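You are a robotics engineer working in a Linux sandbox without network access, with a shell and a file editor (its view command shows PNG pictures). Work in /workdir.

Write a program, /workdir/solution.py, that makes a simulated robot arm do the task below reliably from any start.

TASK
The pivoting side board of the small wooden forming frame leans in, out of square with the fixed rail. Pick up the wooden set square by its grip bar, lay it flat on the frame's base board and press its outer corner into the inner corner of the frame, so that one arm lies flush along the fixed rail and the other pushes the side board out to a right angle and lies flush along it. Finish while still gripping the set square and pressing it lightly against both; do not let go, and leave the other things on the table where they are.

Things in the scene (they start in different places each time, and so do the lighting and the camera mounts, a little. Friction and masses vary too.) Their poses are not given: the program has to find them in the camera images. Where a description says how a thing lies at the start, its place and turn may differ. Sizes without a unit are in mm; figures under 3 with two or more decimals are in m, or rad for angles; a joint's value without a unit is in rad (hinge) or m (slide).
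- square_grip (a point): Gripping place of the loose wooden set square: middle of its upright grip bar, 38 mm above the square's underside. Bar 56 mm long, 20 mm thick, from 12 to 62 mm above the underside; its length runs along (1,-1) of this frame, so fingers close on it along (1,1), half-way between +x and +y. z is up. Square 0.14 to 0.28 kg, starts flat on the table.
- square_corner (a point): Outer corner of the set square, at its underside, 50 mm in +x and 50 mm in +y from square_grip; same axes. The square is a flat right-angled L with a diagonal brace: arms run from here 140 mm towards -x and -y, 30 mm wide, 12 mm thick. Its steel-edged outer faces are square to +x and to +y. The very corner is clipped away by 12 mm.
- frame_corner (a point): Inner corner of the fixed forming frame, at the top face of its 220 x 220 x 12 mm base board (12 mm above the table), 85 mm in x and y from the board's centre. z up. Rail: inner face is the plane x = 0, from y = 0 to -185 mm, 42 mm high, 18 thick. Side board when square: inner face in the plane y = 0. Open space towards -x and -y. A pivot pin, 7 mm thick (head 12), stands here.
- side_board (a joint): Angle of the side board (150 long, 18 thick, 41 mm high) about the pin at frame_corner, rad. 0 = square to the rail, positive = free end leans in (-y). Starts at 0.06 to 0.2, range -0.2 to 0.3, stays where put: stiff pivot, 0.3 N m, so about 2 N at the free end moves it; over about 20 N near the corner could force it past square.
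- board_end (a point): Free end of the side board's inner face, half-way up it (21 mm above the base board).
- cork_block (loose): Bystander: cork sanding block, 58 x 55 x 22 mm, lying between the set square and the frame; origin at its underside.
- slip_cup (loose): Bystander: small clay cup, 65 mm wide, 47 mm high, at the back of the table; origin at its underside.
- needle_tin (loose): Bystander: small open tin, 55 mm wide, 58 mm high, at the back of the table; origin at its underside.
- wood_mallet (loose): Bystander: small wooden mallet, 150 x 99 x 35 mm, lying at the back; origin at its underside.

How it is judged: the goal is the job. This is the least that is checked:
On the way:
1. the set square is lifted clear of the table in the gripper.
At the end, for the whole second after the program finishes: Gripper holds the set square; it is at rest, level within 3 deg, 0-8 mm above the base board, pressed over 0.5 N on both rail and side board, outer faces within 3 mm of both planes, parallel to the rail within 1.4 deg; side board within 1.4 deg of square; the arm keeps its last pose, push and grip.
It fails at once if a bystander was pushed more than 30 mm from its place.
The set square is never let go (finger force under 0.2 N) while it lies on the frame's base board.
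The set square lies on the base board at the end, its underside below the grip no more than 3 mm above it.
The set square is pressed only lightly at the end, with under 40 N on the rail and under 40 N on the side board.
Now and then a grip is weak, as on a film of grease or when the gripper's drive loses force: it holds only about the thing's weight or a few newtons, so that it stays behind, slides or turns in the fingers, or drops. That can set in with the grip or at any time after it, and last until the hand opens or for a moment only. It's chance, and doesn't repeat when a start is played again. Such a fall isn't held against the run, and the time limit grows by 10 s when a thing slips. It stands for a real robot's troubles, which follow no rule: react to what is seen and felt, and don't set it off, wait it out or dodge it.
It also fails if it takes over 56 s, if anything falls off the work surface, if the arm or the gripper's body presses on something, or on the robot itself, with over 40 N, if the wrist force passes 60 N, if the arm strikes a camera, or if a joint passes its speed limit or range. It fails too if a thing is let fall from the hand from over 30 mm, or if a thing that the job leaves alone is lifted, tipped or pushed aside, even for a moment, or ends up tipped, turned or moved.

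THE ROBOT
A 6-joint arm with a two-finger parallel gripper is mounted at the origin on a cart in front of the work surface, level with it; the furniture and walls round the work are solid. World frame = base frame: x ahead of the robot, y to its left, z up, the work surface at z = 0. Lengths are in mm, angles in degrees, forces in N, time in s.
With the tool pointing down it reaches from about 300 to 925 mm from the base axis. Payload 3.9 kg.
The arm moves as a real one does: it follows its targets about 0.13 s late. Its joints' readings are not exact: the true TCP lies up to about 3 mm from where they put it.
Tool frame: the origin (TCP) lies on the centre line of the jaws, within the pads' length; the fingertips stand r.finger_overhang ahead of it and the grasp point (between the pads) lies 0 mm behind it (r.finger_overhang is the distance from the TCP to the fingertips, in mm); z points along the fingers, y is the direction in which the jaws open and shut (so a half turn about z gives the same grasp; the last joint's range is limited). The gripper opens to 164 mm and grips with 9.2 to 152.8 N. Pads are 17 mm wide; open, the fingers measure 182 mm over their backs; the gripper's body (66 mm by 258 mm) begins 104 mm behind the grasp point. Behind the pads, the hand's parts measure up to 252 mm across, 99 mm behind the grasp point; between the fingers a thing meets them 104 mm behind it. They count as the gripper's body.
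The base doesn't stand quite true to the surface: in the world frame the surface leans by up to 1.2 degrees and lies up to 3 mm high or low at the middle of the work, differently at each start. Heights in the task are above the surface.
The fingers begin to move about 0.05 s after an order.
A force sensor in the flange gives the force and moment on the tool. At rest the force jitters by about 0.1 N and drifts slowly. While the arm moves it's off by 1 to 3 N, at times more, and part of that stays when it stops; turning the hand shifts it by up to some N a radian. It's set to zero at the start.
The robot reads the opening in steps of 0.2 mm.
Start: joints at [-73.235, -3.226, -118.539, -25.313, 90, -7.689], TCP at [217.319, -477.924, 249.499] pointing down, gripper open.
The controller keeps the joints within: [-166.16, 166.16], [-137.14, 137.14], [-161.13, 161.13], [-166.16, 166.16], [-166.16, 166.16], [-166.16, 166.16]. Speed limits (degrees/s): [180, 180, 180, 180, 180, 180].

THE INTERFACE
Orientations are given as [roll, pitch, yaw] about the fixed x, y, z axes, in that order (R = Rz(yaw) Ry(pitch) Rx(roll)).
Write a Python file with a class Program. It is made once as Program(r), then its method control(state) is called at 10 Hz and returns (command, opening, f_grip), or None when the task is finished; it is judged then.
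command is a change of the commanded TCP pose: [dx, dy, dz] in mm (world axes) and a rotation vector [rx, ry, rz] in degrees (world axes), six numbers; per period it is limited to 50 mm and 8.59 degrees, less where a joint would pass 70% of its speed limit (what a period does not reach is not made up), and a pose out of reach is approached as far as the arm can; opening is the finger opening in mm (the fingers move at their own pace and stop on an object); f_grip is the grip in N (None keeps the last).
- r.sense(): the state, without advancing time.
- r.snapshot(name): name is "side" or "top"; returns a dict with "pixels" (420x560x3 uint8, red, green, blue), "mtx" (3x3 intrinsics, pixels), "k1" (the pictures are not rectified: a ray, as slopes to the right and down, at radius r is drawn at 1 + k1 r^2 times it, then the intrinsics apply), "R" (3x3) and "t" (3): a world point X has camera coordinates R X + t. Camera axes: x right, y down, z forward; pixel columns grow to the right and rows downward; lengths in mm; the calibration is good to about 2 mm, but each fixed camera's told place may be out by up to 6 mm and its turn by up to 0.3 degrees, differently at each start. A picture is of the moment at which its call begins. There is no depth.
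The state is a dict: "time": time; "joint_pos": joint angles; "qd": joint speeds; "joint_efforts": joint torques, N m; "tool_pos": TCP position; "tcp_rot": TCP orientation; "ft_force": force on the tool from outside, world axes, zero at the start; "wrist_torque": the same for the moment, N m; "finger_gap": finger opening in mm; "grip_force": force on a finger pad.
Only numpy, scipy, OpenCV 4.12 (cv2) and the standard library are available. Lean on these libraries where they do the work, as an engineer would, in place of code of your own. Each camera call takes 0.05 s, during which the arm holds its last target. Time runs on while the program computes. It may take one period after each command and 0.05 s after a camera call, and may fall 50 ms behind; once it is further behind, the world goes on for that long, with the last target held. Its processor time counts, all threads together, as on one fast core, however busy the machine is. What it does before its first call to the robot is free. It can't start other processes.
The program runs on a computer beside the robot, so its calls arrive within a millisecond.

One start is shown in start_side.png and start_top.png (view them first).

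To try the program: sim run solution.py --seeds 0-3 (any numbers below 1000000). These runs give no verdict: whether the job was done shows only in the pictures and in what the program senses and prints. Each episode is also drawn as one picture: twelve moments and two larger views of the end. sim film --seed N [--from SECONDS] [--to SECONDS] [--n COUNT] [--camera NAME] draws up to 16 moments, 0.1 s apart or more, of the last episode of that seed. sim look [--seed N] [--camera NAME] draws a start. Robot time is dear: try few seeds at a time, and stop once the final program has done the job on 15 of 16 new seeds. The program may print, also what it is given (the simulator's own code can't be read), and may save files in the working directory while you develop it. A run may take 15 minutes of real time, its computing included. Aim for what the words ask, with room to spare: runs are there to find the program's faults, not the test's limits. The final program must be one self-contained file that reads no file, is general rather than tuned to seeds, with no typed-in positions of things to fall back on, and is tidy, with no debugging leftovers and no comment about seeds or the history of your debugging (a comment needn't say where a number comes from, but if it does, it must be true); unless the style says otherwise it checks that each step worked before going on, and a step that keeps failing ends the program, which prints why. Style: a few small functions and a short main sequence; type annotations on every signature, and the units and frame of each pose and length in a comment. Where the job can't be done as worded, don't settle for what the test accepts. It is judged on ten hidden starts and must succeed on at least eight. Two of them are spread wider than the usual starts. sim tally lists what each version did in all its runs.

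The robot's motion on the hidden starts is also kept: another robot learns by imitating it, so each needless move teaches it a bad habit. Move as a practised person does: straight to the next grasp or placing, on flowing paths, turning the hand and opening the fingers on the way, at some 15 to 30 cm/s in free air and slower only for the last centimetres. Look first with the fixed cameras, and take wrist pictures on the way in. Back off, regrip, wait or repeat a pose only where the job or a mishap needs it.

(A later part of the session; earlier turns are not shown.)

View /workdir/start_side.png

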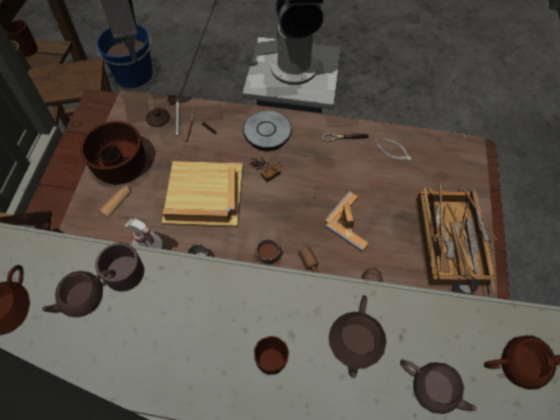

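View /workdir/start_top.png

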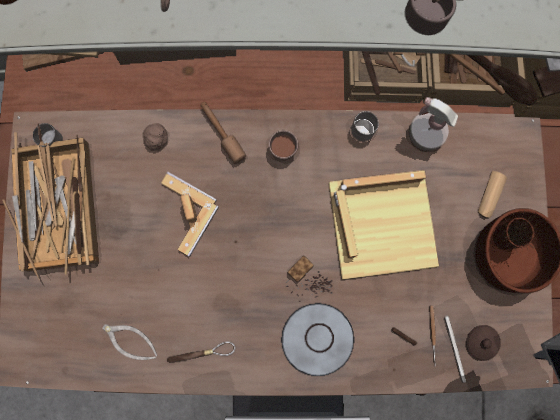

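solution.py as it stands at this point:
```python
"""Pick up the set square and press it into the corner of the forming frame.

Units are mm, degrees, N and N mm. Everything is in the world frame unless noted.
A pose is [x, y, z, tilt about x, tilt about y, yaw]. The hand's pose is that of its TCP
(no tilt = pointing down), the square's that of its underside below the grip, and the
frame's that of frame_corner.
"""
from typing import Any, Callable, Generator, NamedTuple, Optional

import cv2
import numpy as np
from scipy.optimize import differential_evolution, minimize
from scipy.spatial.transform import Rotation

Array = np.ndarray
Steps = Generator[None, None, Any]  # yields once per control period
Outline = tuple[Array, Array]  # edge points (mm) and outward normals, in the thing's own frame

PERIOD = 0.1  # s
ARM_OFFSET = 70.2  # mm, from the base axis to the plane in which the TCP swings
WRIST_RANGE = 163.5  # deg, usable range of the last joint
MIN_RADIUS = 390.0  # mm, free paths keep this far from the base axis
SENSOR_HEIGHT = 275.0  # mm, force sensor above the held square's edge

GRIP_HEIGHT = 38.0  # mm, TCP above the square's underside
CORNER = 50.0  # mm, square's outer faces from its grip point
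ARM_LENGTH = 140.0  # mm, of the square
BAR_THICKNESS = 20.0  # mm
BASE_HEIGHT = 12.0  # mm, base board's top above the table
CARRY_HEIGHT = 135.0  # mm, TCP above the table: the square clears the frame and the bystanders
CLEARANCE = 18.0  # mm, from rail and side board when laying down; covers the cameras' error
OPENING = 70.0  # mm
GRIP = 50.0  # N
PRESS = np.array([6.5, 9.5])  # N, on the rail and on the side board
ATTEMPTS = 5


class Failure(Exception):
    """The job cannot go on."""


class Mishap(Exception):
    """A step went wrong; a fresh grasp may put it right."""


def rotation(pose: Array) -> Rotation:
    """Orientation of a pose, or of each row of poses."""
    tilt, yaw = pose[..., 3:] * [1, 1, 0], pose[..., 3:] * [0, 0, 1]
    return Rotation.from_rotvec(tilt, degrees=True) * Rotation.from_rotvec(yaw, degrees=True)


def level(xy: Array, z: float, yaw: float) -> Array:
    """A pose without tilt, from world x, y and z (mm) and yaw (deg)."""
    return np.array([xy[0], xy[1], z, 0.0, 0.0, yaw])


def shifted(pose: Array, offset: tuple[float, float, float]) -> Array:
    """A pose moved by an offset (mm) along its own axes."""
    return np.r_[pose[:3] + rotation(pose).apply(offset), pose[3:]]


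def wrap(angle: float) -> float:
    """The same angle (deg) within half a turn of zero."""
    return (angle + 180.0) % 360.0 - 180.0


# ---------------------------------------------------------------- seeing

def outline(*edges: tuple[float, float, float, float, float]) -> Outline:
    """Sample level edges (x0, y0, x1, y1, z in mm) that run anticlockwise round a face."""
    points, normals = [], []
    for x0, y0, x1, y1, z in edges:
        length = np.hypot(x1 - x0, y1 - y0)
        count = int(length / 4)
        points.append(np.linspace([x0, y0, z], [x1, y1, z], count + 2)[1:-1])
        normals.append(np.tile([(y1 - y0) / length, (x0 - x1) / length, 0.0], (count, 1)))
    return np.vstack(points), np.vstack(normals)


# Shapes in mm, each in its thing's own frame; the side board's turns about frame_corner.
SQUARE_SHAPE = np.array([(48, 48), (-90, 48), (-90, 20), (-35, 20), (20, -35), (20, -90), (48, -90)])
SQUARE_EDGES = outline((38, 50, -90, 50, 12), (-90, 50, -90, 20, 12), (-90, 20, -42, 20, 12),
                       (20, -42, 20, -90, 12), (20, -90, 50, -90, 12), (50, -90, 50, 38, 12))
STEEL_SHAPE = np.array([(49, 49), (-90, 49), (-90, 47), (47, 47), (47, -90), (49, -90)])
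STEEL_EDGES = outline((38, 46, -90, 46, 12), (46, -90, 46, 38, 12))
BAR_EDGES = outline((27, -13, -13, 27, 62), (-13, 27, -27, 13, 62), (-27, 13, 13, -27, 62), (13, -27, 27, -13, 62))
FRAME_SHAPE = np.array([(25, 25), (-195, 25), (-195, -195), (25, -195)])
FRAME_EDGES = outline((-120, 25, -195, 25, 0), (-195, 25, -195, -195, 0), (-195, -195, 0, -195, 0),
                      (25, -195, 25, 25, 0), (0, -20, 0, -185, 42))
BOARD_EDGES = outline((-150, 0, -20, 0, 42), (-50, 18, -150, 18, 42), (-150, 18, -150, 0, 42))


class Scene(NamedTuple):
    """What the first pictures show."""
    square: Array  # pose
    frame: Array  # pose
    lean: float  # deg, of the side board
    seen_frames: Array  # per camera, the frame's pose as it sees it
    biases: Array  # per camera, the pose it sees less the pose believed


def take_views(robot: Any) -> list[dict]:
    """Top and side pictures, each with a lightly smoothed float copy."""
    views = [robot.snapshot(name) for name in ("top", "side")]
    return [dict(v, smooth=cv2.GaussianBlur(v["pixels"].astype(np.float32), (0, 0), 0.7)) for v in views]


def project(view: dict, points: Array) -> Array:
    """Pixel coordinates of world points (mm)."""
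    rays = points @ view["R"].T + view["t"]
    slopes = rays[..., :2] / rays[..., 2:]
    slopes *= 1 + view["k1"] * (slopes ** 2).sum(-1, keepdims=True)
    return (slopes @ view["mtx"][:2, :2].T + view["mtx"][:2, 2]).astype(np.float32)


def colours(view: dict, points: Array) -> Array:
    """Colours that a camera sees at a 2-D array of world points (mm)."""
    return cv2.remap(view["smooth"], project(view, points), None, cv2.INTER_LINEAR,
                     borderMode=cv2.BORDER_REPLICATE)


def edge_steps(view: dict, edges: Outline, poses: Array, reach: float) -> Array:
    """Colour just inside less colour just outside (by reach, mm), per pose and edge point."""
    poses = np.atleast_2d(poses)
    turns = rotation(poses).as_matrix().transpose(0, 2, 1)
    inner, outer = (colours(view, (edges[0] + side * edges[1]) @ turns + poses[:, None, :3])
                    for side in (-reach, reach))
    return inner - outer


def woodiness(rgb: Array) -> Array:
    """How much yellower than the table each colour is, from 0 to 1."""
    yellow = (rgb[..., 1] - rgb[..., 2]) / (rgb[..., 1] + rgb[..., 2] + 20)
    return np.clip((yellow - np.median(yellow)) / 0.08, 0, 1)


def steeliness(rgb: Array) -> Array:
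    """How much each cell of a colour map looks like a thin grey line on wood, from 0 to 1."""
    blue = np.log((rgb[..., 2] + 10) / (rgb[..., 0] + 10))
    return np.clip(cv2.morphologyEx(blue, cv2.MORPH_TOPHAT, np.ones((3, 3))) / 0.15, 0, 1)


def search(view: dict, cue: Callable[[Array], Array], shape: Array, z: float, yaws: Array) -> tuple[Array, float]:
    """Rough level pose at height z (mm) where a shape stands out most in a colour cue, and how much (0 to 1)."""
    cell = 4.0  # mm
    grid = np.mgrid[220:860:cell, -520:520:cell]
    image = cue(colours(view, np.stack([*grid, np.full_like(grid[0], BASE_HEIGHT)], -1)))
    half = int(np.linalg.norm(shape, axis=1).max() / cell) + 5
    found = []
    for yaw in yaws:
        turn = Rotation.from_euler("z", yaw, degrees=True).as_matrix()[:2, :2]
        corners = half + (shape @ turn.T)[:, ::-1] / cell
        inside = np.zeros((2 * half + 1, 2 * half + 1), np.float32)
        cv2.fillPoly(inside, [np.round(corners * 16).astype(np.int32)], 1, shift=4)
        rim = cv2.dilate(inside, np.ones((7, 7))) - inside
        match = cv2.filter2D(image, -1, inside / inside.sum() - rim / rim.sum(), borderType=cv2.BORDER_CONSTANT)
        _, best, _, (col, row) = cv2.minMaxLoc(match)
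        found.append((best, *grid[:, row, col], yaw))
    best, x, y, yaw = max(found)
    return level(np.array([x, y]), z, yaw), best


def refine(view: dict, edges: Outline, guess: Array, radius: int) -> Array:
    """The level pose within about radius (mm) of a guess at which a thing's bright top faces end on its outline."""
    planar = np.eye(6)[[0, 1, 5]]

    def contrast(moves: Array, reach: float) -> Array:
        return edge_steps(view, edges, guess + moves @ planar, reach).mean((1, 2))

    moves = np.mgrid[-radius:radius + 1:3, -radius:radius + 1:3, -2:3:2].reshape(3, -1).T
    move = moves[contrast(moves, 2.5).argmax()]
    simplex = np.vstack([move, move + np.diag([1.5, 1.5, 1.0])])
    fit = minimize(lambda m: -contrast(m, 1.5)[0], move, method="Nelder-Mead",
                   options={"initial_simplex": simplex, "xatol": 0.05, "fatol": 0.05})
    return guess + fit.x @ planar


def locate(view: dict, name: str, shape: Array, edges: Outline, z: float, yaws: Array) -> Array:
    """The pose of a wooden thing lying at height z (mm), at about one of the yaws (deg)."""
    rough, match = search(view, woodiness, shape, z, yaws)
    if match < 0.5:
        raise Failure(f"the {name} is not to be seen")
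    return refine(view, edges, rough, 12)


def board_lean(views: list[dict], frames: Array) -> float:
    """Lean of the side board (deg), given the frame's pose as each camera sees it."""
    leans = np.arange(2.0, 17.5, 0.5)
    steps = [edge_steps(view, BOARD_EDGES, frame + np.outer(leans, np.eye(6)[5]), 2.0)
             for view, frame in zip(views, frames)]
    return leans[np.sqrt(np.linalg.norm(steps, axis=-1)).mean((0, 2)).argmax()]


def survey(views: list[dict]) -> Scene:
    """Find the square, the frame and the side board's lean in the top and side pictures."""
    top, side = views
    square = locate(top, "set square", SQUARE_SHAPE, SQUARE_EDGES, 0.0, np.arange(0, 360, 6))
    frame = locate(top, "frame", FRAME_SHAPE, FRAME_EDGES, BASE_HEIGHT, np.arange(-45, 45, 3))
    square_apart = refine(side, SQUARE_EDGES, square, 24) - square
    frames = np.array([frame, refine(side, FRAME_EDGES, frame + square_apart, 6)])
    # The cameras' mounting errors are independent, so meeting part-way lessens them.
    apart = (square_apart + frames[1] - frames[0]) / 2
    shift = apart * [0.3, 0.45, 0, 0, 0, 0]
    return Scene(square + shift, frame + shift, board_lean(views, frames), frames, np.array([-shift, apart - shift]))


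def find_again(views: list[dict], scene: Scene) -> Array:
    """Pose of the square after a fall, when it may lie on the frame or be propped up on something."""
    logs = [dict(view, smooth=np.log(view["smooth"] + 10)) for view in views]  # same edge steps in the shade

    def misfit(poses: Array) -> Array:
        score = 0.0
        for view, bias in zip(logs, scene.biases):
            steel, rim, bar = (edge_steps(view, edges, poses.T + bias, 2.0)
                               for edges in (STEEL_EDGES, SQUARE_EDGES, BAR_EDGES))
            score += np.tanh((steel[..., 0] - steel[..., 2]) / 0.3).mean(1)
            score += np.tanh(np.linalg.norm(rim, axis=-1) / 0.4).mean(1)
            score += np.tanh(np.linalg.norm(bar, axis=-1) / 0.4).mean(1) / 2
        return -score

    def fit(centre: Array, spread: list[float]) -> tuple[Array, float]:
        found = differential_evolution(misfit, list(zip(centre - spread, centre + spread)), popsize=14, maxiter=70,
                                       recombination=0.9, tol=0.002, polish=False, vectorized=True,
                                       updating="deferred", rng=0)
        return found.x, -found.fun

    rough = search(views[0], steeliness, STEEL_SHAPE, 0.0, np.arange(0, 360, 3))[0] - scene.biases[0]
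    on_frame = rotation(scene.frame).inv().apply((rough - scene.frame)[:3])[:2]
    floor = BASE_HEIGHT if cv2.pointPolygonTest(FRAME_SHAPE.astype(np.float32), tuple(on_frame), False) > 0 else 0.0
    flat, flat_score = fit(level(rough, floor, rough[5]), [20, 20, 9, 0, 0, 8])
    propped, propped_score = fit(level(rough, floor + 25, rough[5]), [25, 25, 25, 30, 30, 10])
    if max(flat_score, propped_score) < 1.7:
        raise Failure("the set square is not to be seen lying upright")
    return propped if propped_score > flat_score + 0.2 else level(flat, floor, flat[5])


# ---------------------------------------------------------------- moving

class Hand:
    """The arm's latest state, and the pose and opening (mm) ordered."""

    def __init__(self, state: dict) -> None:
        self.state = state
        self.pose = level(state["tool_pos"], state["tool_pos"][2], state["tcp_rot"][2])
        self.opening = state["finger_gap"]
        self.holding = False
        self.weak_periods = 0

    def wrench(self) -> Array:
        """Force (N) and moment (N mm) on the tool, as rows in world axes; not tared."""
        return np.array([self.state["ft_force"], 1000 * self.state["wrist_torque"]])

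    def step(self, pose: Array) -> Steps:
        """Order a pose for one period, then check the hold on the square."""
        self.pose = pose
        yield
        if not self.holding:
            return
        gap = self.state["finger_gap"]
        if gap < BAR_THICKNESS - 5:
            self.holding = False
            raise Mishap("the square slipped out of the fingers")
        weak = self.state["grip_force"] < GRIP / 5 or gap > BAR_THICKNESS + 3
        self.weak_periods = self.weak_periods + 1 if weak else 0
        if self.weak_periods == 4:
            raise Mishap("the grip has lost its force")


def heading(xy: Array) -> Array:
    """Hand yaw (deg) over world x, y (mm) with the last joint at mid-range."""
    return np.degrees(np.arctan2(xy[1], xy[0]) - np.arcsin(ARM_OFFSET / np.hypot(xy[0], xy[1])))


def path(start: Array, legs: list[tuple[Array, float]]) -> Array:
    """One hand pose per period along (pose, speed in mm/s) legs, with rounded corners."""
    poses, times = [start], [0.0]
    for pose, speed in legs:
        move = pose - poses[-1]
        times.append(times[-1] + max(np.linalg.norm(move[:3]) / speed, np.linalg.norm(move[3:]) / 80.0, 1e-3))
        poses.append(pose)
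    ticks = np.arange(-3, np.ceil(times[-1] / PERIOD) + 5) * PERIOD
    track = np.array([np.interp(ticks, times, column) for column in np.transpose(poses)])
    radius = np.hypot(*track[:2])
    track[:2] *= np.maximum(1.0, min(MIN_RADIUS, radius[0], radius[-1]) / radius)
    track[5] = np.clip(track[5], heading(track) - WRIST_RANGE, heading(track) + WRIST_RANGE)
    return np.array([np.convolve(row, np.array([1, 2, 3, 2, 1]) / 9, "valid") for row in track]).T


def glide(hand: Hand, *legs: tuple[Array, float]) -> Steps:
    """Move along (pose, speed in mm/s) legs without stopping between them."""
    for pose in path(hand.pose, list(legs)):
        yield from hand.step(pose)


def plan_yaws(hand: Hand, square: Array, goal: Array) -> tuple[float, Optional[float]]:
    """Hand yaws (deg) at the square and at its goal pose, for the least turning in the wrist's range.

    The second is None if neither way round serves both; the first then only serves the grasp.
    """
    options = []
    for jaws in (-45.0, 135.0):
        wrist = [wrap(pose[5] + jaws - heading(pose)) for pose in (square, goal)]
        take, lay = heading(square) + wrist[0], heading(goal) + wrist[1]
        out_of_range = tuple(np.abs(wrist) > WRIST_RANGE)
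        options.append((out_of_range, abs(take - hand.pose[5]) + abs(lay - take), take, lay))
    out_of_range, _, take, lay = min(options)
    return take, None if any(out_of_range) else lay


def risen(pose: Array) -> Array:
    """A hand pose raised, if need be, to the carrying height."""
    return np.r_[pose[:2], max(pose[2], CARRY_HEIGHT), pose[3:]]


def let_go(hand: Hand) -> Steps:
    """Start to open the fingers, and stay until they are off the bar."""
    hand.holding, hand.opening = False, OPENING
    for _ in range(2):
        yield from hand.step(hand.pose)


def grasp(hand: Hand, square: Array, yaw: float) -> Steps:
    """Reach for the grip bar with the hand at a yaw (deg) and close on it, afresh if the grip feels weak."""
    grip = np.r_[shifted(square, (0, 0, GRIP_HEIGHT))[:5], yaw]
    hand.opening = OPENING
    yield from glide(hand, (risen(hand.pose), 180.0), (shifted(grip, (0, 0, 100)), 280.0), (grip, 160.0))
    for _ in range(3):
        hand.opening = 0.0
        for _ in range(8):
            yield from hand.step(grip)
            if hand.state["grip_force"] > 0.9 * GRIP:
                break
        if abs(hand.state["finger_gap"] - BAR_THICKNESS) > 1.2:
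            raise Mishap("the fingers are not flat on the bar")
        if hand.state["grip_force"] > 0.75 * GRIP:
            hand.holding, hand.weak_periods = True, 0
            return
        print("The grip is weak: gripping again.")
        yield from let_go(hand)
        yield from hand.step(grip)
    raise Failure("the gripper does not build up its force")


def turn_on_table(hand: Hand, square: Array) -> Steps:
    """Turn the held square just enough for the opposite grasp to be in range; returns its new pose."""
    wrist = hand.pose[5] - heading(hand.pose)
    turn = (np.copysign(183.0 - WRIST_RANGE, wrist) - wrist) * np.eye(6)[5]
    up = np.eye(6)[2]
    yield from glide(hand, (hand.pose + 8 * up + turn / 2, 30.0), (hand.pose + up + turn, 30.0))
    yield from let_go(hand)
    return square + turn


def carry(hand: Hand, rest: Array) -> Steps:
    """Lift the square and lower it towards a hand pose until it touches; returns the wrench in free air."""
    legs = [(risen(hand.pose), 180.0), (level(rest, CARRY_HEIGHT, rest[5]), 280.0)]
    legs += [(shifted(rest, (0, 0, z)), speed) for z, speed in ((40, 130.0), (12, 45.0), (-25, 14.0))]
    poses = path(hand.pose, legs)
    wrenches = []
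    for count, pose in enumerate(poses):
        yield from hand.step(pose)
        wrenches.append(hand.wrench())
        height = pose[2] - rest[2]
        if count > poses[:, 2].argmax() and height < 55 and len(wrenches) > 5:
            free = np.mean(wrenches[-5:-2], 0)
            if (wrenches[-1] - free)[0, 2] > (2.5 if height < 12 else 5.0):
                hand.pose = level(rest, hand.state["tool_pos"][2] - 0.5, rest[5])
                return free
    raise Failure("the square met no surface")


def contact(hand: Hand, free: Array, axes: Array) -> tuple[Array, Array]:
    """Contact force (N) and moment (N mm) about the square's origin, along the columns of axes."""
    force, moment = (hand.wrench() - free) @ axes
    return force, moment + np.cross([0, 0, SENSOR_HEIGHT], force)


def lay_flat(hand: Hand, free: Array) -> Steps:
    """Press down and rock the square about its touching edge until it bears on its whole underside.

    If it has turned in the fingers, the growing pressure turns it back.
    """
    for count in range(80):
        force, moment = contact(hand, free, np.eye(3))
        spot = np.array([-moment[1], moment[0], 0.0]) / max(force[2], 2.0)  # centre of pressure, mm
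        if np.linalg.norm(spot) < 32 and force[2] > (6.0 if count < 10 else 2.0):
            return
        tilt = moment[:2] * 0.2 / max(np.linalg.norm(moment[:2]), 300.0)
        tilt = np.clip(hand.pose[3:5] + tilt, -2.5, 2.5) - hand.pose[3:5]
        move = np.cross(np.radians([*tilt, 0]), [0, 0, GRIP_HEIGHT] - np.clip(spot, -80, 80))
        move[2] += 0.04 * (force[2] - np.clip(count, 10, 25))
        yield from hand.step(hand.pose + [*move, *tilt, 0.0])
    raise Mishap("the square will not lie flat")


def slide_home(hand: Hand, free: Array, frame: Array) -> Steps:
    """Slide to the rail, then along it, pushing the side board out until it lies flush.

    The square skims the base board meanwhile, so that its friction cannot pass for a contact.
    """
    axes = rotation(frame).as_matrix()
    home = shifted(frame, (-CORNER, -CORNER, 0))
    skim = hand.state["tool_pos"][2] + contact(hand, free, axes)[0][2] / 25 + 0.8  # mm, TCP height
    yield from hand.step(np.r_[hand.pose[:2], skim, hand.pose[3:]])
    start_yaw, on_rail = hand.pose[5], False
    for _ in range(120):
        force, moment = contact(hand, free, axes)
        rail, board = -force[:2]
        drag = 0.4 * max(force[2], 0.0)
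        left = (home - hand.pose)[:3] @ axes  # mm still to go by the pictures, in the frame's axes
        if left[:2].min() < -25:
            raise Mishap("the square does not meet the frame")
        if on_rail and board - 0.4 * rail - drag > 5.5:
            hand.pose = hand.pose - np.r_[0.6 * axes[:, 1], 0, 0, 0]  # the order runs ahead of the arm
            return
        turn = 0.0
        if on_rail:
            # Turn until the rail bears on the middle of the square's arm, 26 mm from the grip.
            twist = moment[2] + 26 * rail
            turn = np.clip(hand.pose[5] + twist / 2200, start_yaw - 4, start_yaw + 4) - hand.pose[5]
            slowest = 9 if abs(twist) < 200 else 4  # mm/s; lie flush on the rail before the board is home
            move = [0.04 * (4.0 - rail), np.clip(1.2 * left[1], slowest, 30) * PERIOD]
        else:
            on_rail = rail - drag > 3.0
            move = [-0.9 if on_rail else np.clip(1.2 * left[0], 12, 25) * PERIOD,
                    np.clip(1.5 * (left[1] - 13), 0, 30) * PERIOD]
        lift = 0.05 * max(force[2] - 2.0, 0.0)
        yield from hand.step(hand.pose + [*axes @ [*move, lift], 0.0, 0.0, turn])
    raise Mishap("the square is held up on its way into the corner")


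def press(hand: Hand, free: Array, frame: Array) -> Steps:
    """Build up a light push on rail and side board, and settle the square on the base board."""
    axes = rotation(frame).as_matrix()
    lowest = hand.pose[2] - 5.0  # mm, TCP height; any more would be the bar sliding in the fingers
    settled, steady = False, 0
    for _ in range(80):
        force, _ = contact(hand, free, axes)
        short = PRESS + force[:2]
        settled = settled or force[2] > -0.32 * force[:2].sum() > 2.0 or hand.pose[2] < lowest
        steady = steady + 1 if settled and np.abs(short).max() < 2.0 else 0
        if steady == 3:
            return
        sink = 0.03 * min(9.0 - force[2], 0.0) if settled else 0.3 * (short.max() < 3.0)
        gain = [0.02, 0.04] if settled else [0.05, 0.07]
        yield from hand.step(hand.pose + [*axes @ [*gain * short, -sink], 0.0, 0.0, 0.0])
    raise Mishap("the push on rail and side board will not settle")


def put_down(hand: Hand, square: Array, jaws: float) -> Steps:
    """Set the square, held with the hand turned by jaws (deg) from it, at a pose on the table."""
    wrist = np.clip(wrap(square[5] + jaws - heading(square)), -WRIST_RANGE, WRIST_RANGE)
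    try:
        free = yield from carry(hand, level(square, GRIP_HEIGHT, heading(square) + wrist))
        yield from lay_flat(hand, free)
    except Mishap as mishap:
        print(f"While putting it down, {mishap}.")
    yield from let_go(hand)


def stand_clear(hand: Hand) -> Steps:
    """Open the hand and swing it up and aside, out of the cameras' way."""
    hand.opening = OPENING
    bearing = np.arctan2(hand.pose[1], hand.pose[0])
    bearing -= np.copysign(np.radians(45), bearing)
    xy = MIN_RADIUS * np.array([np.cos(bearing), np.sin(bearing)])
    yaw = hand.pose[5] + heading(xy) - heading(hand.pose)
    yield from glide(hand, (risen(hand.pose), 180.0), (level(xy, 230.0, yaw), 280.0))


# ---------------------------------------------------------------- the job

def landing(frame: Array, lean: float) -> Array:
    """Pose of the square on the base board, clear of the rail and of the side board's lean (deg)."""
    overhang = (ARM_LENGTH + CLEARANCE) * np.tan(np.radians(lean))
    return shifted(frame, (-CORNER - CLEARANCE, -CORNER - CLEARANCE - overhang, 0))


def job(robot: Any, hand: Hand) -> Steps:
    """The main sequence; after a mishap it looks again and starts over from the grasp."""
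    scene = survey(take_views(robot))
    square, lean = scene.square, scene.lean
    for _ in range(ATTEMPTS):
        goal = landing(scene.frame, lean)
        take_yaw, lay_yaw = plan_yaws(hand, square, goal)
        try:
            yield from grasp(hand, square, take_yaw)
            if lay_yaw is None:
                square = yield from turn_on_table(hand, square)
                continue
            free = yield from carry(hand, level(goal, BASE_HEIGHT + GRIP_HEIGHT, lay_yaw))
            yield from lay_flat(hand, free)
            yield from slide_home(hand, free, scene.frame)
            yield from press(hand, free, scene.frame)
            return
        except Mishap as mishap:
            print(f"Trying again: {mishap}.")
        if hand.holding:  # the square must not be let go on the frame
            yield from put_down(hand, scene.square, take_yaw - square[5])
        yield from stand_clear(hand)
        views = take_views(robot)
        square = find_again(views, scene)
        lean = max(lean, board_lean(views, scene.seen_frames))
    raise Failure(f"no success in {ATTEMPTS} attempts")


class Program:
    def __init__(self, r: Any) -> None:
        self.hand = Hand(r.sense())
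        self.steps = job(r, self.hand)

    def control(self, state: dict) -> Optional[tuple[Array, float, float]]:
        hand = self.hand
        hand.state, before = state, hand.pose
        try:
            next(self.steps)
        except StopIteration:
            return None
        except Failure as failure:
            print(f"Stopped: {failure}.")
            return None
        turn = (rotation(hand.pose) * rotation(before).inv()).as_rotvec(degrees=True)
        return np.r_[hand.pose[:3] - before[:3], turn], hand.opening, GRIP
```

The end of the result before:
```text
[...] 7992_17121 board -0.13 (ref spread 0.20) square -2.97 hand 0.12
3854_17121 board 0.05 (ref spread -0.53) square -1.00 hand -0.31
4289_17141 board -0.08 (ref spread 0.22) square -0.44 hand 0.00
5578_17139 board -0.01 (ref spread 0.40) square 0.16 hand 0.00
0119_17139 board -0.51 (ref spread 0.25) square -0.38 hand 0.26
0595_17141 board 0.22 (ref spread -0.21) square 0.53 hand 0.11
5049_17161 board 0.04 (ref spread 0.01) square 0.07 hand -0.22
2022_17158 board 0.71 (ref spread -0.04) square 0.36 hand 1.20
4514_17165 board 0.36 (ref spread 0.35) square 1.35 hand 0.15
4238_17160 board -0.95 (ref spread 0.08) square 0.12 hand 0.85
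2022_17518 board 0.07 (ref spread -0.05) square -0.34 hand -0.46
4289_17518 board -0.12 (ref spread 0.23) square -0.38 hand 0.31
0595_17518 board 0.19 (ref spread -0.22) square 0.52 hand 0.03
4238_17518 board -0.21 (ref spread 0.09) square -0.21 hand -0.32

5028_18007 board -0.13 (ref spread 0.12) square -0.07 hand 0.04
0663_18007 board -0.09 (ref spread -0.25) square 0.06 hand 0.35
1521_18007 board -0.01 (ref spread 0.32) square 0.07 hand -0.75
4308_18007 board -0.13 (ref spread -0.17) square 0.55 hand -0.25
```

```bash
cd /workdir; python3 - <<'E'
s=open('solution.py').read()
def rep(a,b):
    global s
    assert a in s,a
    s=s.replace(a,b)
def block(a,b,new):
    global s
    s=s[:s.index(a)]+new+s[s.index(b):]
rep("CLEARANCE = 18.0","CLEARANCE = 20.0");rep("[6.5, 9.5]","[7.5, 9.5]")
rep('''    return leans[np.sqrt(np.linalg.norm(steps, axis=-1)).mean((0, 2)).argmax()]''',
'''    contrast = np.sqrt(np.linalg.norm(steps, axis=-1)).mean((0, 2))
    return leans[contrast > 0.96 * contrast.max()].max()  # in doubt, the larger lean is the safe one''')
rep('''def rotation(pose''','''class Slip(Mishap):
    """The square has left the fingers."""


def rotation(pose''')
rep('raise Mishap("the square slipped','raise Slip("the square slipped')
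block("def slide_home(","def press(",'''def reach_rail(hand: Hand, free: Array, frame: Array) -> Steps:
    """Slide towards the frame's corner until the square touches the rail.

    From here on it skims the base board, so that friction there cannot pass for a contact.
    """
    skim = hand.state["tool_pos"][2] + contact(hand, free, np.eye(3))[0][2] / 25 + 0.8  # mm, TCP height
    yield from hand.step(np.r_[hand.pose[:2], skim, hand.pose[3:]])
    for _ in range(60):
        force, _ = contact(hand, free, rotation(frame).as_matrix())
        rail, board, base = -force[0], -force[1], max(force[2], 0.0)
        left = to_go(hand, frame)
        if rail - 0.3 * board - 0.4 * base > 2.6:
            yield from nudge(hand, frame, (-0.9, 0.5, 0.0))  # the order had run ahead of the arm
            return
        speeds = np.clip([1.3 * left[0], 1.5 * (left[1] - 13)], [12, 0], 30)  # mm/s
        if board - 0.4 * base > 5.0:
            speeds[1] = 0.0
        yield from nudge(hand, frame, (*speeds * PERIOD, 0.05 * max(base - 2.0, 0.0)))
    raise Mishap("the square does not reach the rail")


def square_up(hand: Hand, free: Array, frame: Array) -> Steps:
    """Slide flush along the rail, pushing the side board out, until it resists near its pivot."""
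    start_yaw = hand.pose[5]
    for _ in range(100):
        force, moment = contact(hand, free, rotation(frame).as_matrix())
        rail, board, base = -force[0], -force[1], max(force[2], 0.0)
        left = to_go(hand, frame)
        if board - 0.4 * (rail + base) > 5.5:
            if left.max() > 22:
                raise Mishap("the square is held up short of the corner")
            yield from nudge(hand, frame, (0.0, -0.6, 0.0))  # the order had run ahead of the arm
            return
        twist = moment[2] + 26 * rail  # N mm, about the middle of the arm on the rail
        turn = np.clip(hand.pose[5] + twist / 2200, start_yaw - 4, start_yaw + 4) - hand.pose[5]
        speed = np.clip(1.2 * left[1], 9 if abs(twist) < 200 else 4, 30)  # mm/s; slower until it lies flush
        yield from nudge(hand, frame, (0.04 * (4.0 - rail), speed * PERIOD, 0.05 * max(base - 2.0, 0.0)), turn)
    raise Mishap("the side board does not come square")


''')
rep('''def reach_rail(''','''def to_go(hand: Hand, frame: Array) -> Array:
    """Way left into the corner by the pictures (mm, along the frame's x and y)."""
    left = rotation(frame).inv().apply((frame - hand.pose)[:3])[:2] - CORNER
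    if left.min() < -25:
        raise Mishap("the square does not meet the frame")
    return left


def nudge(hand: Hand, frame: Array, move: tuple[float, float, float], turn: float = 0.0) -> Steps:
    """One period's move (mm, along the frame's axes) and turn about the vertical (deg)."""
    yield from hand.step(hand.pose + [*rotation(frame).apply(move), 0.0, 0.0, turn])


def reach_rail(''')
block("def press(","def put_down(",'''def press(hand: Hand, free: Array, frame: Array) -> Steps:
    """Build up a light push on rail and side board, and settle the square on the base board."""
    lowest = hand.pose[2] - 5.0  # mm, TCP height; any more would be the bar sliding in the fingers
    settled, steady = False, 0
    for _ in range(80):
        force, _ = contact(hand, free, rotation(frame).as_matrix())
        push = -force[:2]
        short = PRESS - push
        settled = settled or force[2] > max(0.32 * push.sum(), 3.0) or hand.pose[2] < lowest
        steady = steady + 1 if settled and np.abs(short).max() < 2.0 else 0
        if steady == 3:
            return
        if settled:
            move = (*[0.02, 0.04] * short, 0.03 * max(force[2] - 9.0, 0.0))
        else:
            move = (*[0.05, 0.07] * short, -0.3 if short.max() < 5.0 else 0.0)
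        yield from nudge(hand, frame, move)
    raise Mishap("the push on rail and side board will not settle")


''')
rep('''            yield from slide_home(hand, free, scene.frame)
''','''            yield from reach_rail(hand, free, scene.frame)
            yield from square_up(hand, free, scene.frame)
''')
rep('''            print(f"Trying again: {mishap}.")
''','''            print(f"Trying again: {mishap}.")
            if isinstance(mishap, Slip) and np.linalg.norm(hand.state["tool_pos"][:2] - square[:2]) < 5:
                continue  # it stayed behind, just where it was
''')
rep('''class Program:
''','''class Program:
    """Runs the job one period at a time, turning its poses into commands."""

''')
open('solution.py','w').write(s)
E
cat solution.py; awk 'length>120' solution.py
```

```text
"""Pick up the set square and press it into the corner of the forming frame.

Units are mm, degrees, N and N mm. Everything is in the world frame unless noted.
A pose is [x, y, z, tilt about x, tilt about y, yaw]. The hand's pose is that of its TCP
(no tilt = pointing down), the square's that of its underside below the grip, and the
frame's that of frame_corner.
"""
from typing import Any, Callable, Generator, NamedTuple, Optional

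import cv2
import numpy as np
from scipy.optimize import differential_evolution, minimize
from scipy.spatial.transform import Rotation

Array = np.ndarray
Steps = Generator[None, None, Any]  # yields once per control period
Outline = tuple[Array, Array]  # edge points (mm) and outward normals, in the thing's own frame

PERIOD = 0.1  # s
ARM_OFFSET = 70.2  # mm, from the base axis to the plane in which the TCP swings
WRIST_RANGE = 163.5  # deg, usable range of the last joint
MIN_RADIUS = 390.0  # mm, free paths keep this far from the base axis
SENSOR_HEIGHT = 275.0  # mm, force sensor above the held square's edge

GRIP_HEIGHT = 38.0  # mm, TCP above the square's underside
CORNER = 50.0  # mm, square's outer faces from its grip point
ARM_LENGTH = 140.0  # mm, of the square
BAR_THICKNESS = 20.0  # mm
BASE_HEIGHT = 12.0  # mm, base board's top above the table
CARRY_HEIGHT = 135.0  # mm, TCP above the table: the square clears the frame and the bystanders
CLEARANCE = 20.0  # mm, from rail and side board when laying down; covers the cameras' error
OPENING = 70.0  # mm
GRIP = 50.0  # N
PRESS = np.array([7.5, 9.5])  # N, on the rail and on the side board
ATTEMPTS = 5


class Failure(Exception):
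    """The job cannot go on."""


class Mishap(Exception):
    """A step went wrong; a fresh grasp may put it right."""


class Slip(Mishap):
    """The square has left the fingers."""


def rotation(pose: Array) -> Rotation:
    """Orientation of a pose, or of each row of poses."""
    tilt, yaw = pose[..., 3:] * [1, 1, 0], pose[..., 3:] * [0, 0, 1]
    return Rotation.from_rotvec(tilt, degrees=True) * Rotation.from_rotvec(yaw, degrees=True)


def level(xy: Array, z: float, yaw: float) -> Array:
    """A pose without tilt, from world x, y and z (mm) and yaw (deg)."""
    return np.array([xy[0], xy[1], z, 0.0, 0.0, yaw])


def shifted(pose: Array, offset: tuple[float, float, float]) -> Array:
    """A pose moved by an offset (mm) along its own axes."""
    return np.r_[pose[:3] + rotation(pose).apply(offset), pose[3:]]


def wrap(angle: float) -> float:
    """The same angle (deg) within half a turn of zero."""
    return (angle + 180.0) % 360.0 - 180.0


# ---------------------------------------------------------------- seeing

def outline(*edges: tuple[float, float, float, float, float]) -> Outline:
    """Sample level edges (x0, y0, x1, y1, z in mm) that run anticlockwise round a face."""
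    points, normals = [], []
    for x0, y0, x1, y1, z in edges:
        length = np.hypot(x1 - x0, y1 - y0)
        count = int(length / 4)
        points.append(np.linspace([x0, y0, z], [x1, y1, z], count + 2)[1:-1])
        normals.append(np.tile([(y1 - y0) / length, (x0 - x1) / length, 0.0], (count, 1)))
    return np.vstack(points), np.vstack(normals)


# Shapes in mm, each in its thing's own frame; the side board's turns about frame_corner.
SQUARE_SHAPE = np.array([(48, 48), (-90, 48), (-90, 20), (-35, 20), (20, -35), (20, -90), (48, -90)])
SQUARE_EDGES = outline((38, 50, -90, 50, 12), (-90, 50, -90, 20, 12), (-90, 20, -42, 20, 12),
                       (20, -42, 20, -90, 12), (20, -90, 50, -90, 12), (50, -90, 50, 38, 12))
STEEL_SHAPE = np.array([(49, 49), (-90, 49), (-90, 47), (47, 47), (47, -90), (49, -90)])
STEEL_EDGES = outline((38, 46, -90, 46, 12), (46, -90, 46, 38, 12))
BAR_EDGES = outline((27, -13, -13, 27, 62), (-13, 27, -27, 13, 62), (-27, 13, 13, -27, 62), (13, -27, 27, -13, 62))
FRAME_SHAPE = np.array([(25, 25), (-195, 25), (-195, -195), (25, -195)])
FRAME_EDGES = outline((-120, 25, -195, 25, 0), (-195, 25, -195, -195, 0), (-195, -195, 0, -195, 0),
                      (25, -195, 25, 25, 0), (0, -20, 0, -185, 42))
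BOARD_EDGES = outline((-150, 0, -20, 0, 42), (-50, 18, -150, 18, 42), (-150, 18, -150, 0, 42))


class Scene(NamedTuple):
    """What the first pictures show."""
    square: Array  # pose
    frame: Array  # pose
    lean: float  # deg, of the side board
    seen_frames: Array  # per camera, the frame's pose as it sees it
    biases: Array  # per camera, the pose it sees less the pose believed


def take_views(robot: Any) -> list[dict]:
    """Top and side pictures, each with a lightly smoothed float copy."""
    views = [robot.snapshot(name) for name in ("top", "side")]
    return [dict(v, smooth=cv2.GaussianBlur(v["pixels"].astype(np.float32), (0, 0), 0.7)) for v in views]


def project(view: dict, points: Array) -> Array:
    """Pixel coordinates of world points (mm)."""
    rays = points @ view["R"].T + view["t"]
    slopes = rays[..., :2] / rays[..., 2:]
    slopes *= 1 + view["k1"] * (slopes ** 2).sum(-1, keepdims=True)
    return (slopes @ view["mtx"][:2, :2].T + view["mtx"][:2, 2]).astype(np.float32)


def colours(view: dict, points: Array) -> Array:
    """Colours that a camera sees at a 2-D array of world points (mm)."""
    return cv2.remap(view["smooth"], project(view, points), None, cv2.INTER_LINEAR,
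                     borderMode=cv2.BORDER_REPLICATE)


def edge_steps(view: dict, edges: Outline, poses: Array, reach: float) -> Array:
    """Colour just inside less colour just outside (by reach, mm), per pose and edge point."""
    poses = np.atleast_2d(poses)
    turns = rotation(poses).as_matrix().transpose(0, 2, 1)
    inner, outer = (colours(view, (edges[0] + side * edges[1]) @ turns + poses[:, None, :3])
                    for side in (-reach, reach))
    return inner - outer


def woodiness(rgb: Array) -> Array:
    """How much yellower than the table each colour is, from 0 to 1."""
    yellow = (rgb[..., 1] - rgb[..., 2]) / (rgb[..., 1] + rgb[..., 2] + 20)
    return np.clip((yellow - np.median(yellow)) / 0.08, 0, 1)


def steeliness(rgb: Array) -> Array:
    """How much each cell of a colour map looks like a thin grey line on wood, from 0 to 1."""
    blue = np.log((rgb[..., 2] + 10) / (rgb[..., 0] + 10))
    return np.clip(cv2.morphologyEx(blue, cv2.MORPH_TOPHAT, np.ones((3, 3))) / 0.15, 0, 1)


def search(view: dict, cue: Callable[[Array], Array], shape: Array, z: float, yaws: Array) -> tuple[Array, float]:
    """Rough level pose at height z (mm) where a shape stands out most in a colour cue, and how much (0 to 1)."""
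    cell = 4.0  # mm
    grid = np.mgrid[220:860:cell, -520:520:cell]
    image = cue(colours(view, np.stack([*grid, np.full_like(grid[0], BASE_HEIGHT)], -1)))
    half = int(np.linalg.norm(shape, axis=1).max() / cell) + 5
    found = []
    for yaw in yaws:
        turn = Rotation.from_euler("z", yaw, degrees=True).as_matrix()[:2, :2]
        corners = half + (shape @ turn.T)[:, ::-1] / cell
        inside = np.zeros((2 * half + 1, 2 * half + 1), np.float32)
        cv2.fillPoly(inside, [np.round(corners * 16).astype(np.int32)], 1, shift=4)
        rim = cv2.dilate(inside, np.ones((7, 7))) - inside
        match = cv2.filter2D(image, -1, inside / inside.sum() - rim / rim.sum(), borderType=cv2.BORDER_CONSTANT)
        _, best, _, (col, row) = cv2.minMaxLoc(match)
        found.append((best, *grid[:, row, col], yaw))
    best, x, y, yaw = max(found)
    return level(np.array([x, y]), z, yaw), best


def refine(view: dict, edges: Outline, guess: Array, radius: int) -> Array:
    """The level pose within about radius (mm) of a guess at which a thing's bright top faces end on its outline."""
    planar = np.eye(6)[[0, 1, 5]]

    def contrast(moves: Array, reach: float) -> Array:
        return edge_steps(view, edges, guess + moves @ planar, reach).mean((1, 2))

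    moves = np.mgrid[-radius:radius + 1:3, -radius:radius + 1:3, -2:3:2].reshape(3, -1).T
    move = moves[contrast(moves, 2.5).argmax()]
    simplex = np.vstack([move, move + np.diag([1.5, 1.5, 1.0])])
    fit = minimize(lambda m: -contrast(m, 1.5)[0], move, method="Nelder-Mead",
                   options={"initial_simplex": simplex, "xatol": 0.05, "fatol": 0.05})
    return guess + fit.x @ planar


def locate(view: dict, name: str, shape: Array, edges: Outline, z: float, yaws: Array) -> Array:
    """The pose of a wooden thing lying at height z (mm), at about one of the yaws (deg)."""
    rough, match = search(view, woodiness, shape, z, yaws)
    if match < 0.5:
        raise Failure(f"the {name} is not to be seen")
    return refine(view, edges, rough, 12)


def board_lean(views: list[dict], frames: Array) -> float:
    """Lean of the side board (deg), given the frame's pose as each camera sees it."""
    leans = np.arange(2.0, 17.5, 0.5)
    steps = [edge_steps(view, BOARD_EDGES, frame + np.outer(leans, np.eye(6)[5]), 2.0)
             for view, frame in zip(views, frames)]
    contrast = np.sqrt(np.linalg.norm(steps, axis=-1)).mean((0, 2))
    return leans[contrast > 0.96 * contrast.max()].max()  # in doubt, the larger lean is the safe one


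def survey(views: list[dict]) -> Scene:
    """Find the square, the frame and the side board's lean in the top and side pictures."""
    top, side = views
    square = locate(top, "set square", SQUARE_SHAPE, SQUARE_EDGES, 0.0, np.arange(0, 360, 6))
    frame = locate(top, "frame", FRAME_SHAPE, FRAME_EDGES, BASE_HEIGHT, np.arange(-45, 45, 3))
    square_apart = refine(side, SQUARE_EDGES, square, 24) - square
    frames = np.array([frame, refine(side, FRAME_EDGES, frame + square_apart, 6)])
    # The cameras' mounting errors are independent, so meeting part-way lessens them.
    apart = (square_apart + frames[1] - frames[0]) / 2
    shift = apart * [0.3, 0.45, 0, 0, 0, 0]
    return Scene(square + shift, frame + shift, board_lean(views, frames), frames, np.array([-shift, apart - shift]))


def find_again(views: list[dict], scene: Scene) -> Array:
    """Pose of the square after a fall, when it may lie on the frame or be propped up on something."""
    logs = [dict(view, smooth=np.log(view["smooth"] + 10)) for view in views]  # same edge steps in the shade

    def misfit(poses: Array) -> Array:
        score = 0.0
        for view, bias in zip(logs, scene.biases):
            steel, rim, bar = (edge_steps(view, edges, poses.T + bias, 2.0)
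                               for edges in (STEEL_EDGES, SQUARE_EDGES, BAR_EDGES))
            score += np.tanh((steel[..., 0] - steel[..., 2]) / 0.3).mean(1)
            score += np.tanh(np.linalg.norm(rim, axis=-1) / 0.4).mean(1)
            score += np.tanh(np.linalg.norm(bar, axis=-1) / 0.4).mean(1) / 2
        return -score

    def fit(centre: Array, spread: list[float]) -> tuple[Array, float]:
        found = differential_evolution(misfit, list(zip(centre - spread, centre + spread)), popsize=14, maxiter=70,
                                       recombination=0.9, tol=0.002, polish=False, vectorized=True,
                                       updating="deferred", rng=0)
        return found.x, -found.fun

    rough = search(views[0], steeliness, STEEL_SHAPE, 0.0, np.arange(0, 360, 3))[0] - scene.biases[0]
    on_frame = rotation(scene.frame).inv().apply((rough - scene.frame)[:3])[:2]
    floor = BASE_HEIGHT if cv2.pointPolygonTest(FRAME_SHAPE.astype(np.float32), tuple(on_frame), False) > 0 else 0.0
    flat, flat_score = fit(level(rough, floor, rough[5]), [20, 20, 9, 0, 0, 8])
    propped, propped_score = fit(level(rough, floor + 25, rough[5]), [25, 25, 25, 30, 30, 10])
    if max(flat_score, propped_score) < 1.7:
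        raise Failure("the set square is not to be seen lying upright")
    return propped if propped_score > flat_score + 0.2 else level(flat, floor, flat[5])


# ---------------------------------------------------------------- moving

class Hand:
    """The arm's latest state, and the pose and opening (mm) ordered."""

    def __init__(self, state: dict) -> None:
        self.state = state
        self.pose = level(state["tool_pos"], state["tool_pos"][2], state["tcp_rot"][2])
        self.opening = state["finger_gap"]
        self.holding = False
        self.weak_periods = 0

    def wrench(self) -> Array:
        """Force (N) and moment (N mm) on the tool, as rows in world axes; not tared."""
        return np.array([self.state["ft_force"], 1000 * self.state["wrist_torque"]])

    def step(self, pose: Array) -> Steps:
        """Order a pose for one period, then check the hold on the square."""
        self.pose = pose
        yield
        if not self.holding:
            return
        gap = self.state["finger_gap"]
        if gap < BAR_THICKNESS - 5:
            self.holding = False
            raise Slip("the square slipped out of the fingers")
        weak = self.state["grip_force"] < GRIP / 5 or gap > BAR_THICKNESS + 3
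        self.weak_periods = self.weak_periods + 1 if weak else 0
        if self.weak_periods == 4:
            raise Mishap("the grip has lost its force")


def heading(xy: Array) -> Array:
    """Hand yaw (deg) over world x, y (mm) with the last joint at mid-range."""
    return np.degrees(np.arctan2(xy[1], xy[0]) - np.arcsin(ARM_OFFSET / np.hypot(xy[0], xy[1])))


def path(start: Array, legs: list[tuple[Array, float]]) -> Array:
    """One hand pose per period along (pose, speed in mm/s) legs, with rounded corners."""
    poses, times = [start], [0.0]
    for pose, speed in legs:
        move = pose - poses[-1]
        times.append(times[-1] + max(np.linalg.norm(move[:3]) / speed, np.linalg.norm(move[3:]) / 80.0, 1e-3))
        poses.append(pose)
    ticks = np.arange(-3, np.ceil(times[-1] / PERIOD) + 5) * PERIOD
    track = np.array([np.interp(ticks, times, column) for column in np.transpose(poses)])
    radius = np.hypot(*track[:2])
    track[:2] *= np.maximum(1.0, min(MIN_RADIUS, radius[0], radius[-1]) / radius)
    track[5] = np.clip(track[5], heading(track) - WRIST_RANGE, heading(track) + WRIST_RANGE)
    return np.array([np.convolve(row, np.array([1, 2, 3, 2, 1]) / 9, "valid") for row in track]).T


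def glide(hand: Hand, *legs: tuple[Array, float]) -> Steps:
    """Move along (pose, speed in mm/s) legs without stopping between them."""
    for pose in path(hand.pose, list(legs)):
        yield from hand.step(pose)


def plan_yaws(hand: Hand, square: Array, goal: Array) -> tuple[float, Optional[float]]:
    """Hand yaws (deg) at the square and at its goal pose, for the least turning in the wrist's range.

    The second is None if neither way round serves both; the first then only serves the grasp.
    """
    options = []
    for jaws in (-45.0, 135.0):
        wrist = [wrap(pose[5] + jaws - heading(pose)) for pose in (square, goal)]
        take, lay = heading(square) + wrist[0], heading(goal) + wrist[1]
        out_of_range = tuple(np.abs(wrist) > WRIST_RANGE)
        options.append((out_of_range, abs(take - hand.pose[5]) + abs(lay - take), take, lay))
    out_of_range, _, take, lay = min(options)
    return take, None if any(out_of_range) else lay


def risen(pose: Array) -> Array:
    """A hand pose raised, if need be, to the carrying height."""
    return np.r_[pose[:2], max(pose[2], CARRY_HEIGHT), pose[3:]]


def let_go(hand: Hand) -> Steps:
    """Start to open the fingers, and stay until they are off the bar."""
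    hand.holding, hand.opening = False, OPENING
    for _ in range(2):
        yield from hand.step(hand.pose)


def grasp(hand: Hand, square: Array, yaw: float) -> Steps:
    """Reach for the grip bar with the hand at a yaw (deg) and close on it, afresh if the grip feels weak."""
    grip = np.r_[shifted(square, (0, 0, GRIP_HEIGHT))[:5], yaw]
    hand.opening = OPENING
    yield from glide(hand, (risen(hand.pose), 180.0), (shifted(grip, (0, 0, 100)), 280.0), (grip, 160.0))
    for _ in range(3):
        hand.opening = 0.0
        for _ in range(8):
            yield from hand.step(grip)
            if hand.state["grip_force"] > 0.9 * GRIP:
                break
        if abs(hand.state["finger_gap"] - BAR_THICKNESS) > 1.2:
            raise Mishap("the fingers are not flat on the bar")
        if hand.state["grip_force"] > 0.75 * GRIP:
            hand.holding, hand.weak_periods = True, 0
            return
        print("The grip is weak: gripping again.")
        yield from let_go(hand)
        yield from hand.step(grip)
    raise Failure("the gripper does not build up its force")


def turn_on_table(hand: Hand, square: Array) -> Steps:
    """Turn the held square just enough for the opposite grasp to be in range; returns its new pose."""
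    wrist = hand.pose[5] - heading(hand.pose)
    turn = (np.copysign(183.0 - WRIST_RANGE, wrist) - wrist) * np.eye(6)[5]
    up = np.eye(6)[2]
    yield from glide(hand, (hand.pose + 8 * up + turn / 2, 30.0), (hand.pose + up + turn, 30.0))
    yield from let_go(hand)
    return square + turn


def carry(hand: Hand, rest: Array) -> Steps:
    """Lift the square and lower it towards a hand pose until it touches; returns the wrench in free air."""
    legs = [(risen(hand.pose), 180.0), (level(rest, CARRY_HEIGHT, rest[5]), 280.0)]
    legs += [(shifted(rest, (0, 0, z)), speed) for z, speed in ((40, 130.0), (12, 45.0), (-25, 14.0))]
    poses = path(hand.pose, legs)
    wrenches = []
    for count, pose in enumerate(poses):
        yield from hand.step(pose)
        wrenches.append(hand.wrench())
        height = pose[2] - rest[2]
        if count > poses[:, 2].argmax() and height < 55 and len(wrenches) > 5:
            free = np.mean(wrenches[-5:-2], 0)
            if (wrenches[-1] - free)[0, 2] > (2.5 if height < 12 else 5.0):
                hand.pose = level(rest, hand.state["tool_pos"][2] - 0.5, rest[5])
                return free
    raise Failure("the square met no surface")


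def contact(hand: Hand, free: Array, axes: Array) -> tuple[Array, Array]:
    """Contact force (N) and moment (N mm) about the square's origin, along the columns of axes."""
    force, moment = (hand.wrench() - free) @ axes
    return force, moment + np.cross([0, 0, SENSOR_HEIGHT], force)


def lay_flat(hand: Hand, free: Array) -> Steps:
    """Press down and rock the square about its touching edge until it bears on its whole underside.

    If it has turned in the fingers, the growing pressure turns it back.
    """
    for count in range(80):
        force, moment = contact(hand, free, np.eye(3))
        spot = np.array([-moment[1], moment[0], 0.0]) / max(force[2], 2.0)  # centre of pressure, mm
        if np.linalg.norm(spot) < 32 and force[2] > (6.0 if count < 10 else 2.0):
            return
        tilt = moment[:2] * 0.2 / max(np.linalg.norm(moment[:2]), 300.0)
        tilt = np.clip(hand.pose[3:5] + tilt, -2.5, 2.5) - hand.pose[3:5]
        move = np.cross(np.radians([*tilt, 0]), [0, 0, GRIP_HEIGHT] - np.clip(spot, -80, 80))
        move[2] += 0.04 * (force[2] - np.clip(count, 10, 25))
        yield from hand.step(hand.pose + [*move, *tilt, 0.0])
    raise Mishap("the square will not lie flat")


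def to_go(hand: Hand, frame: Array) -> Array:
    """Way left into the corner by the pictures (mm, along the frame's x and y)."""
    left = rotation(frame).inv().apply((frame - hand.pose)[:3])[:2] - CORNER
    if left.min() < -25:
        raise Mishap("the square does not meet the frame")
    return left


def nudge(hand: Hand, frame: Array, move: tuple[float, float, float], turn: float = 0.0) -> Steps:
    """One period's move (mm, along the frame's axes) and turn about the vertical (deg)."""
    yield from hand.step(hand.pose + [*rotation(frame).apply(move), 0.0, 0.0, turn])


def reach_rail(hand: Hand, free: Array, frame: Array) -> Steps:
    """Slide towards the frame's corner until the square touches the rail.

    From here on it skims the base board, so that friction there cannot pass for a contact.
    """
    skim = hand.state["tool_pos"][2] + contact(hand, free, np.eye(3))[0][2] / 25 + 0.8  # mm, TCP height
    yield from hand.step(np.r_[hand.pose[:2], skim, hand.pose[3:]])
    for _ in range(60):
        force, _ = contact(hand, free, rotation(frame).as_matrix())
        rail, board, base = -force[0], -force[1], max(force[2], 0.0)
        left = to_go(hand, frame)
        if rail - 0.3 * board - 0.4 * base > 2.6:
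            yield from nudge(hand, frame, (-0.9, 0.5, 0.0))  # the order had run ahead of the arm
            return
        speeds = np.clip([1.3 * left[0], 1.5 * (left[1] - 13)], [12, 0], 30)  # mm/s
        if board - 0.4 * base > 5.0:
            speeds[1] = 0.0
        yield from nudge(hand, frame, (*speeds * PERIOD, 0.05 * max(base - 2.0, 0.0)))
    raise Mishap("the square does not reach the rail")


def square_up(hand: Hand, free: Array, frame: Array) -> Steps:
    """Slide flush along the rail, pushing the side board out, until it resists near its pivot."""
    start_yaw = hand.pose[5]
    for _ in range(100):
        force, moment = contact(hand, free, rotation(frame).as_matrix())
        rail, board, base = -force[0], -force[1], max(force[2], 0.0)
        left = to_go(hand, frame)
        if board - 0.4 * (rail + base) > 5.5:
            if left.max() > 22:
                raise Mishap("the square is held up short of the corner")
            yield from nudge(hand, frame, (0.0, -0.6, 0.0))  # the order had run ahead of the arm
            return
        twist = moment[2] + 26 * rail  # N mm, about the middle of the arm on the rail
        turn = np.clip(hand.pose[5] + twist / 2200, start_yaw - 4, start_yaw + 4) - hand.pose[5]
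        speed = np.clip(1.2 * left[1], 9 if abs(twist) < 200 else 4, 30)  # mm/s; slower until it lies flush
        yield from nudge(hand, frame, (0.04 * (4.0 - rail), speed * PERIOD, 0.05 * max(base - 2.0, 0.0)), turn)
    raise Mishap("the side board does not come square")


def press(hand: Hand, free: Array, frame: Array) -> Steps:
    """Build up a light push on rail and side board, and settle the square on the base board."""
    lowest = hand.pose[2] - 5.0  # mm, TCP height; any more would be the bar sliding in the fingers
    settled, steady = False, 0
    for _ in range(80):
        force, _ = contact(hand, free, rotation(frame).as_matrix())
        push = -force[:2]
        short = PRESS - push
        settled = settled or force[2] > max(0.32 * push.sum(), 3.0) or hand.pose[2] < lowest
        steady = steady + 1 if settled and np.abs(short).max() < 2.0 else 0
        if steady == 3:
            return
        if settled:
            move = (*[0.02, 0.04] * short, 0.03 * max(force[2] - 9.0, 0.0))
        else:
            move = (*[0.05, 0.07] * short, -0.3 if short.max() < 5.0 else 0.0)
        yield from nudge(hand, frame, move)
    raise Mishap("the push on rail and side board will not settle")


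def put_down(hand: Hand, square: Array, jaws: float) -> Steps:
    """Set the square, held with the hand turned by jaws (deg) from it, at a pose on the table."""
    wrist = np.clip(wrap(square[5] + jaws - heading(square)), -WRIST_RANGE, WRIST_RANGE)
    try:
        free = yield from carry(hand, level(square, GRIP_HEIGHT, heading(square) + wrist))
        yield from lay_flat(hand, free)
    except Mishap as mishap:
        print(f"While putting it down, {mishap}.")
    yield from let_go(hand)


def stand_clear(hand: Hand) -> Steps:
    """Open the hand and swing it up and aside, out of the cameras' way."""
    hand.opening = OPENING
    bearing = np.arctan2(hand.pose[1], hand.pose[0])
    bearing -= np.copysign(np.radians(45), bearing)
    xy = MIN_RADIUS * np.array([np.cos(bearing), np.sin(bearing)])
    yaw = hand.pose[5] + heading(xy) - heading(hand.pose)
    yield from glide(hand, (risen(hand.pose), 180.0), (level(xy, 230.0, yaw), 280.0))


# ---------------------------------------------------------------- the job

def landing(frame: Array, lean: float) -> Array:
    """Pose of the square on the base board, clear of the rail and of the side board's lean (deg)."""
    overhang = (ARM_LENGTH + CLEARANCE) * np.tan(np.radians(lean))
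    return shifted(frame, (-CORNER - CLEARANCE, -CORNER - CLEARANCE - overhang, 0))


def job(robot: Any, hand: Hand) -> Steps:
    """The main sequence; after a mishap it looks again and starts over from the grasp."""
    scene = survey(take_views(robot))
    square, lean = scene.square, scene.lean
    for _ in range(ATTEMPTS):
        goal = landing(scene.frame, lean)
        take_yaw, lay_yaw = plan_yaws(hand, square, goal)
        try:
            yield from grasp(hand, square, take_yaw)
            if lay_yaw is None:
                square = yield from turn_on_table(hand, square)
                continue
            free = yield from carry(hand, level(goal, BASE_HEIGHT + GRIP_HEIGHT, lay_yaw))
            yield from lay_flat(hand, free)
            yield from reach_rail(hand, free, scene.frame)
            yield from square_up(hand, free, scene.frame)
            yield from press(hand, free, scene.frame)
            return
        except Mishap as mishap:
            print(f"Trying again: {mishap}.")
            if isinstance(mishap, Slip) and np.linalg.norm(hand.state["tool_pos"][:2] - square[:2]) < 5:
                continue  # it stayed behind, just where it was
        if hand.holding:  # the square must not be let go on the frame
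            yield from put_down(hand, scene.square, take_yaw - square[5])
        yield from stand_clear(hand)
        views = take_views(robot)
        square = find_again(views, scene)
        lean = max(lean, board_lean(views, scene.seen_frames))
    raise Failure(f"no success in {ATTEMPTS} attempts")


class Program:
    """Runs the job one period at a time, turning its poses into commands."""

    def __init__(self, r: Any) -> None:
        self.hand = Hand(r.sense())
        self.steps = job(r, self.hand)

    def control(self, state: dict) -> Optional[tuple[Array, float, float]]:
        hand = self.hand
        hand.state, before = state, hand.pose
        try:
            next(self.steps)
        except StopIteration:
            return None
        except Failure as failure:
            print(f"Stopped: {failure}.")
            return None
        turn = (rotation(hand.pose) * rotation(before).inv()).as_rotvec(degrees=True)
        return np.r_[hand.pose[:3] - before[:3], turn], hand.opening, GRIP
```

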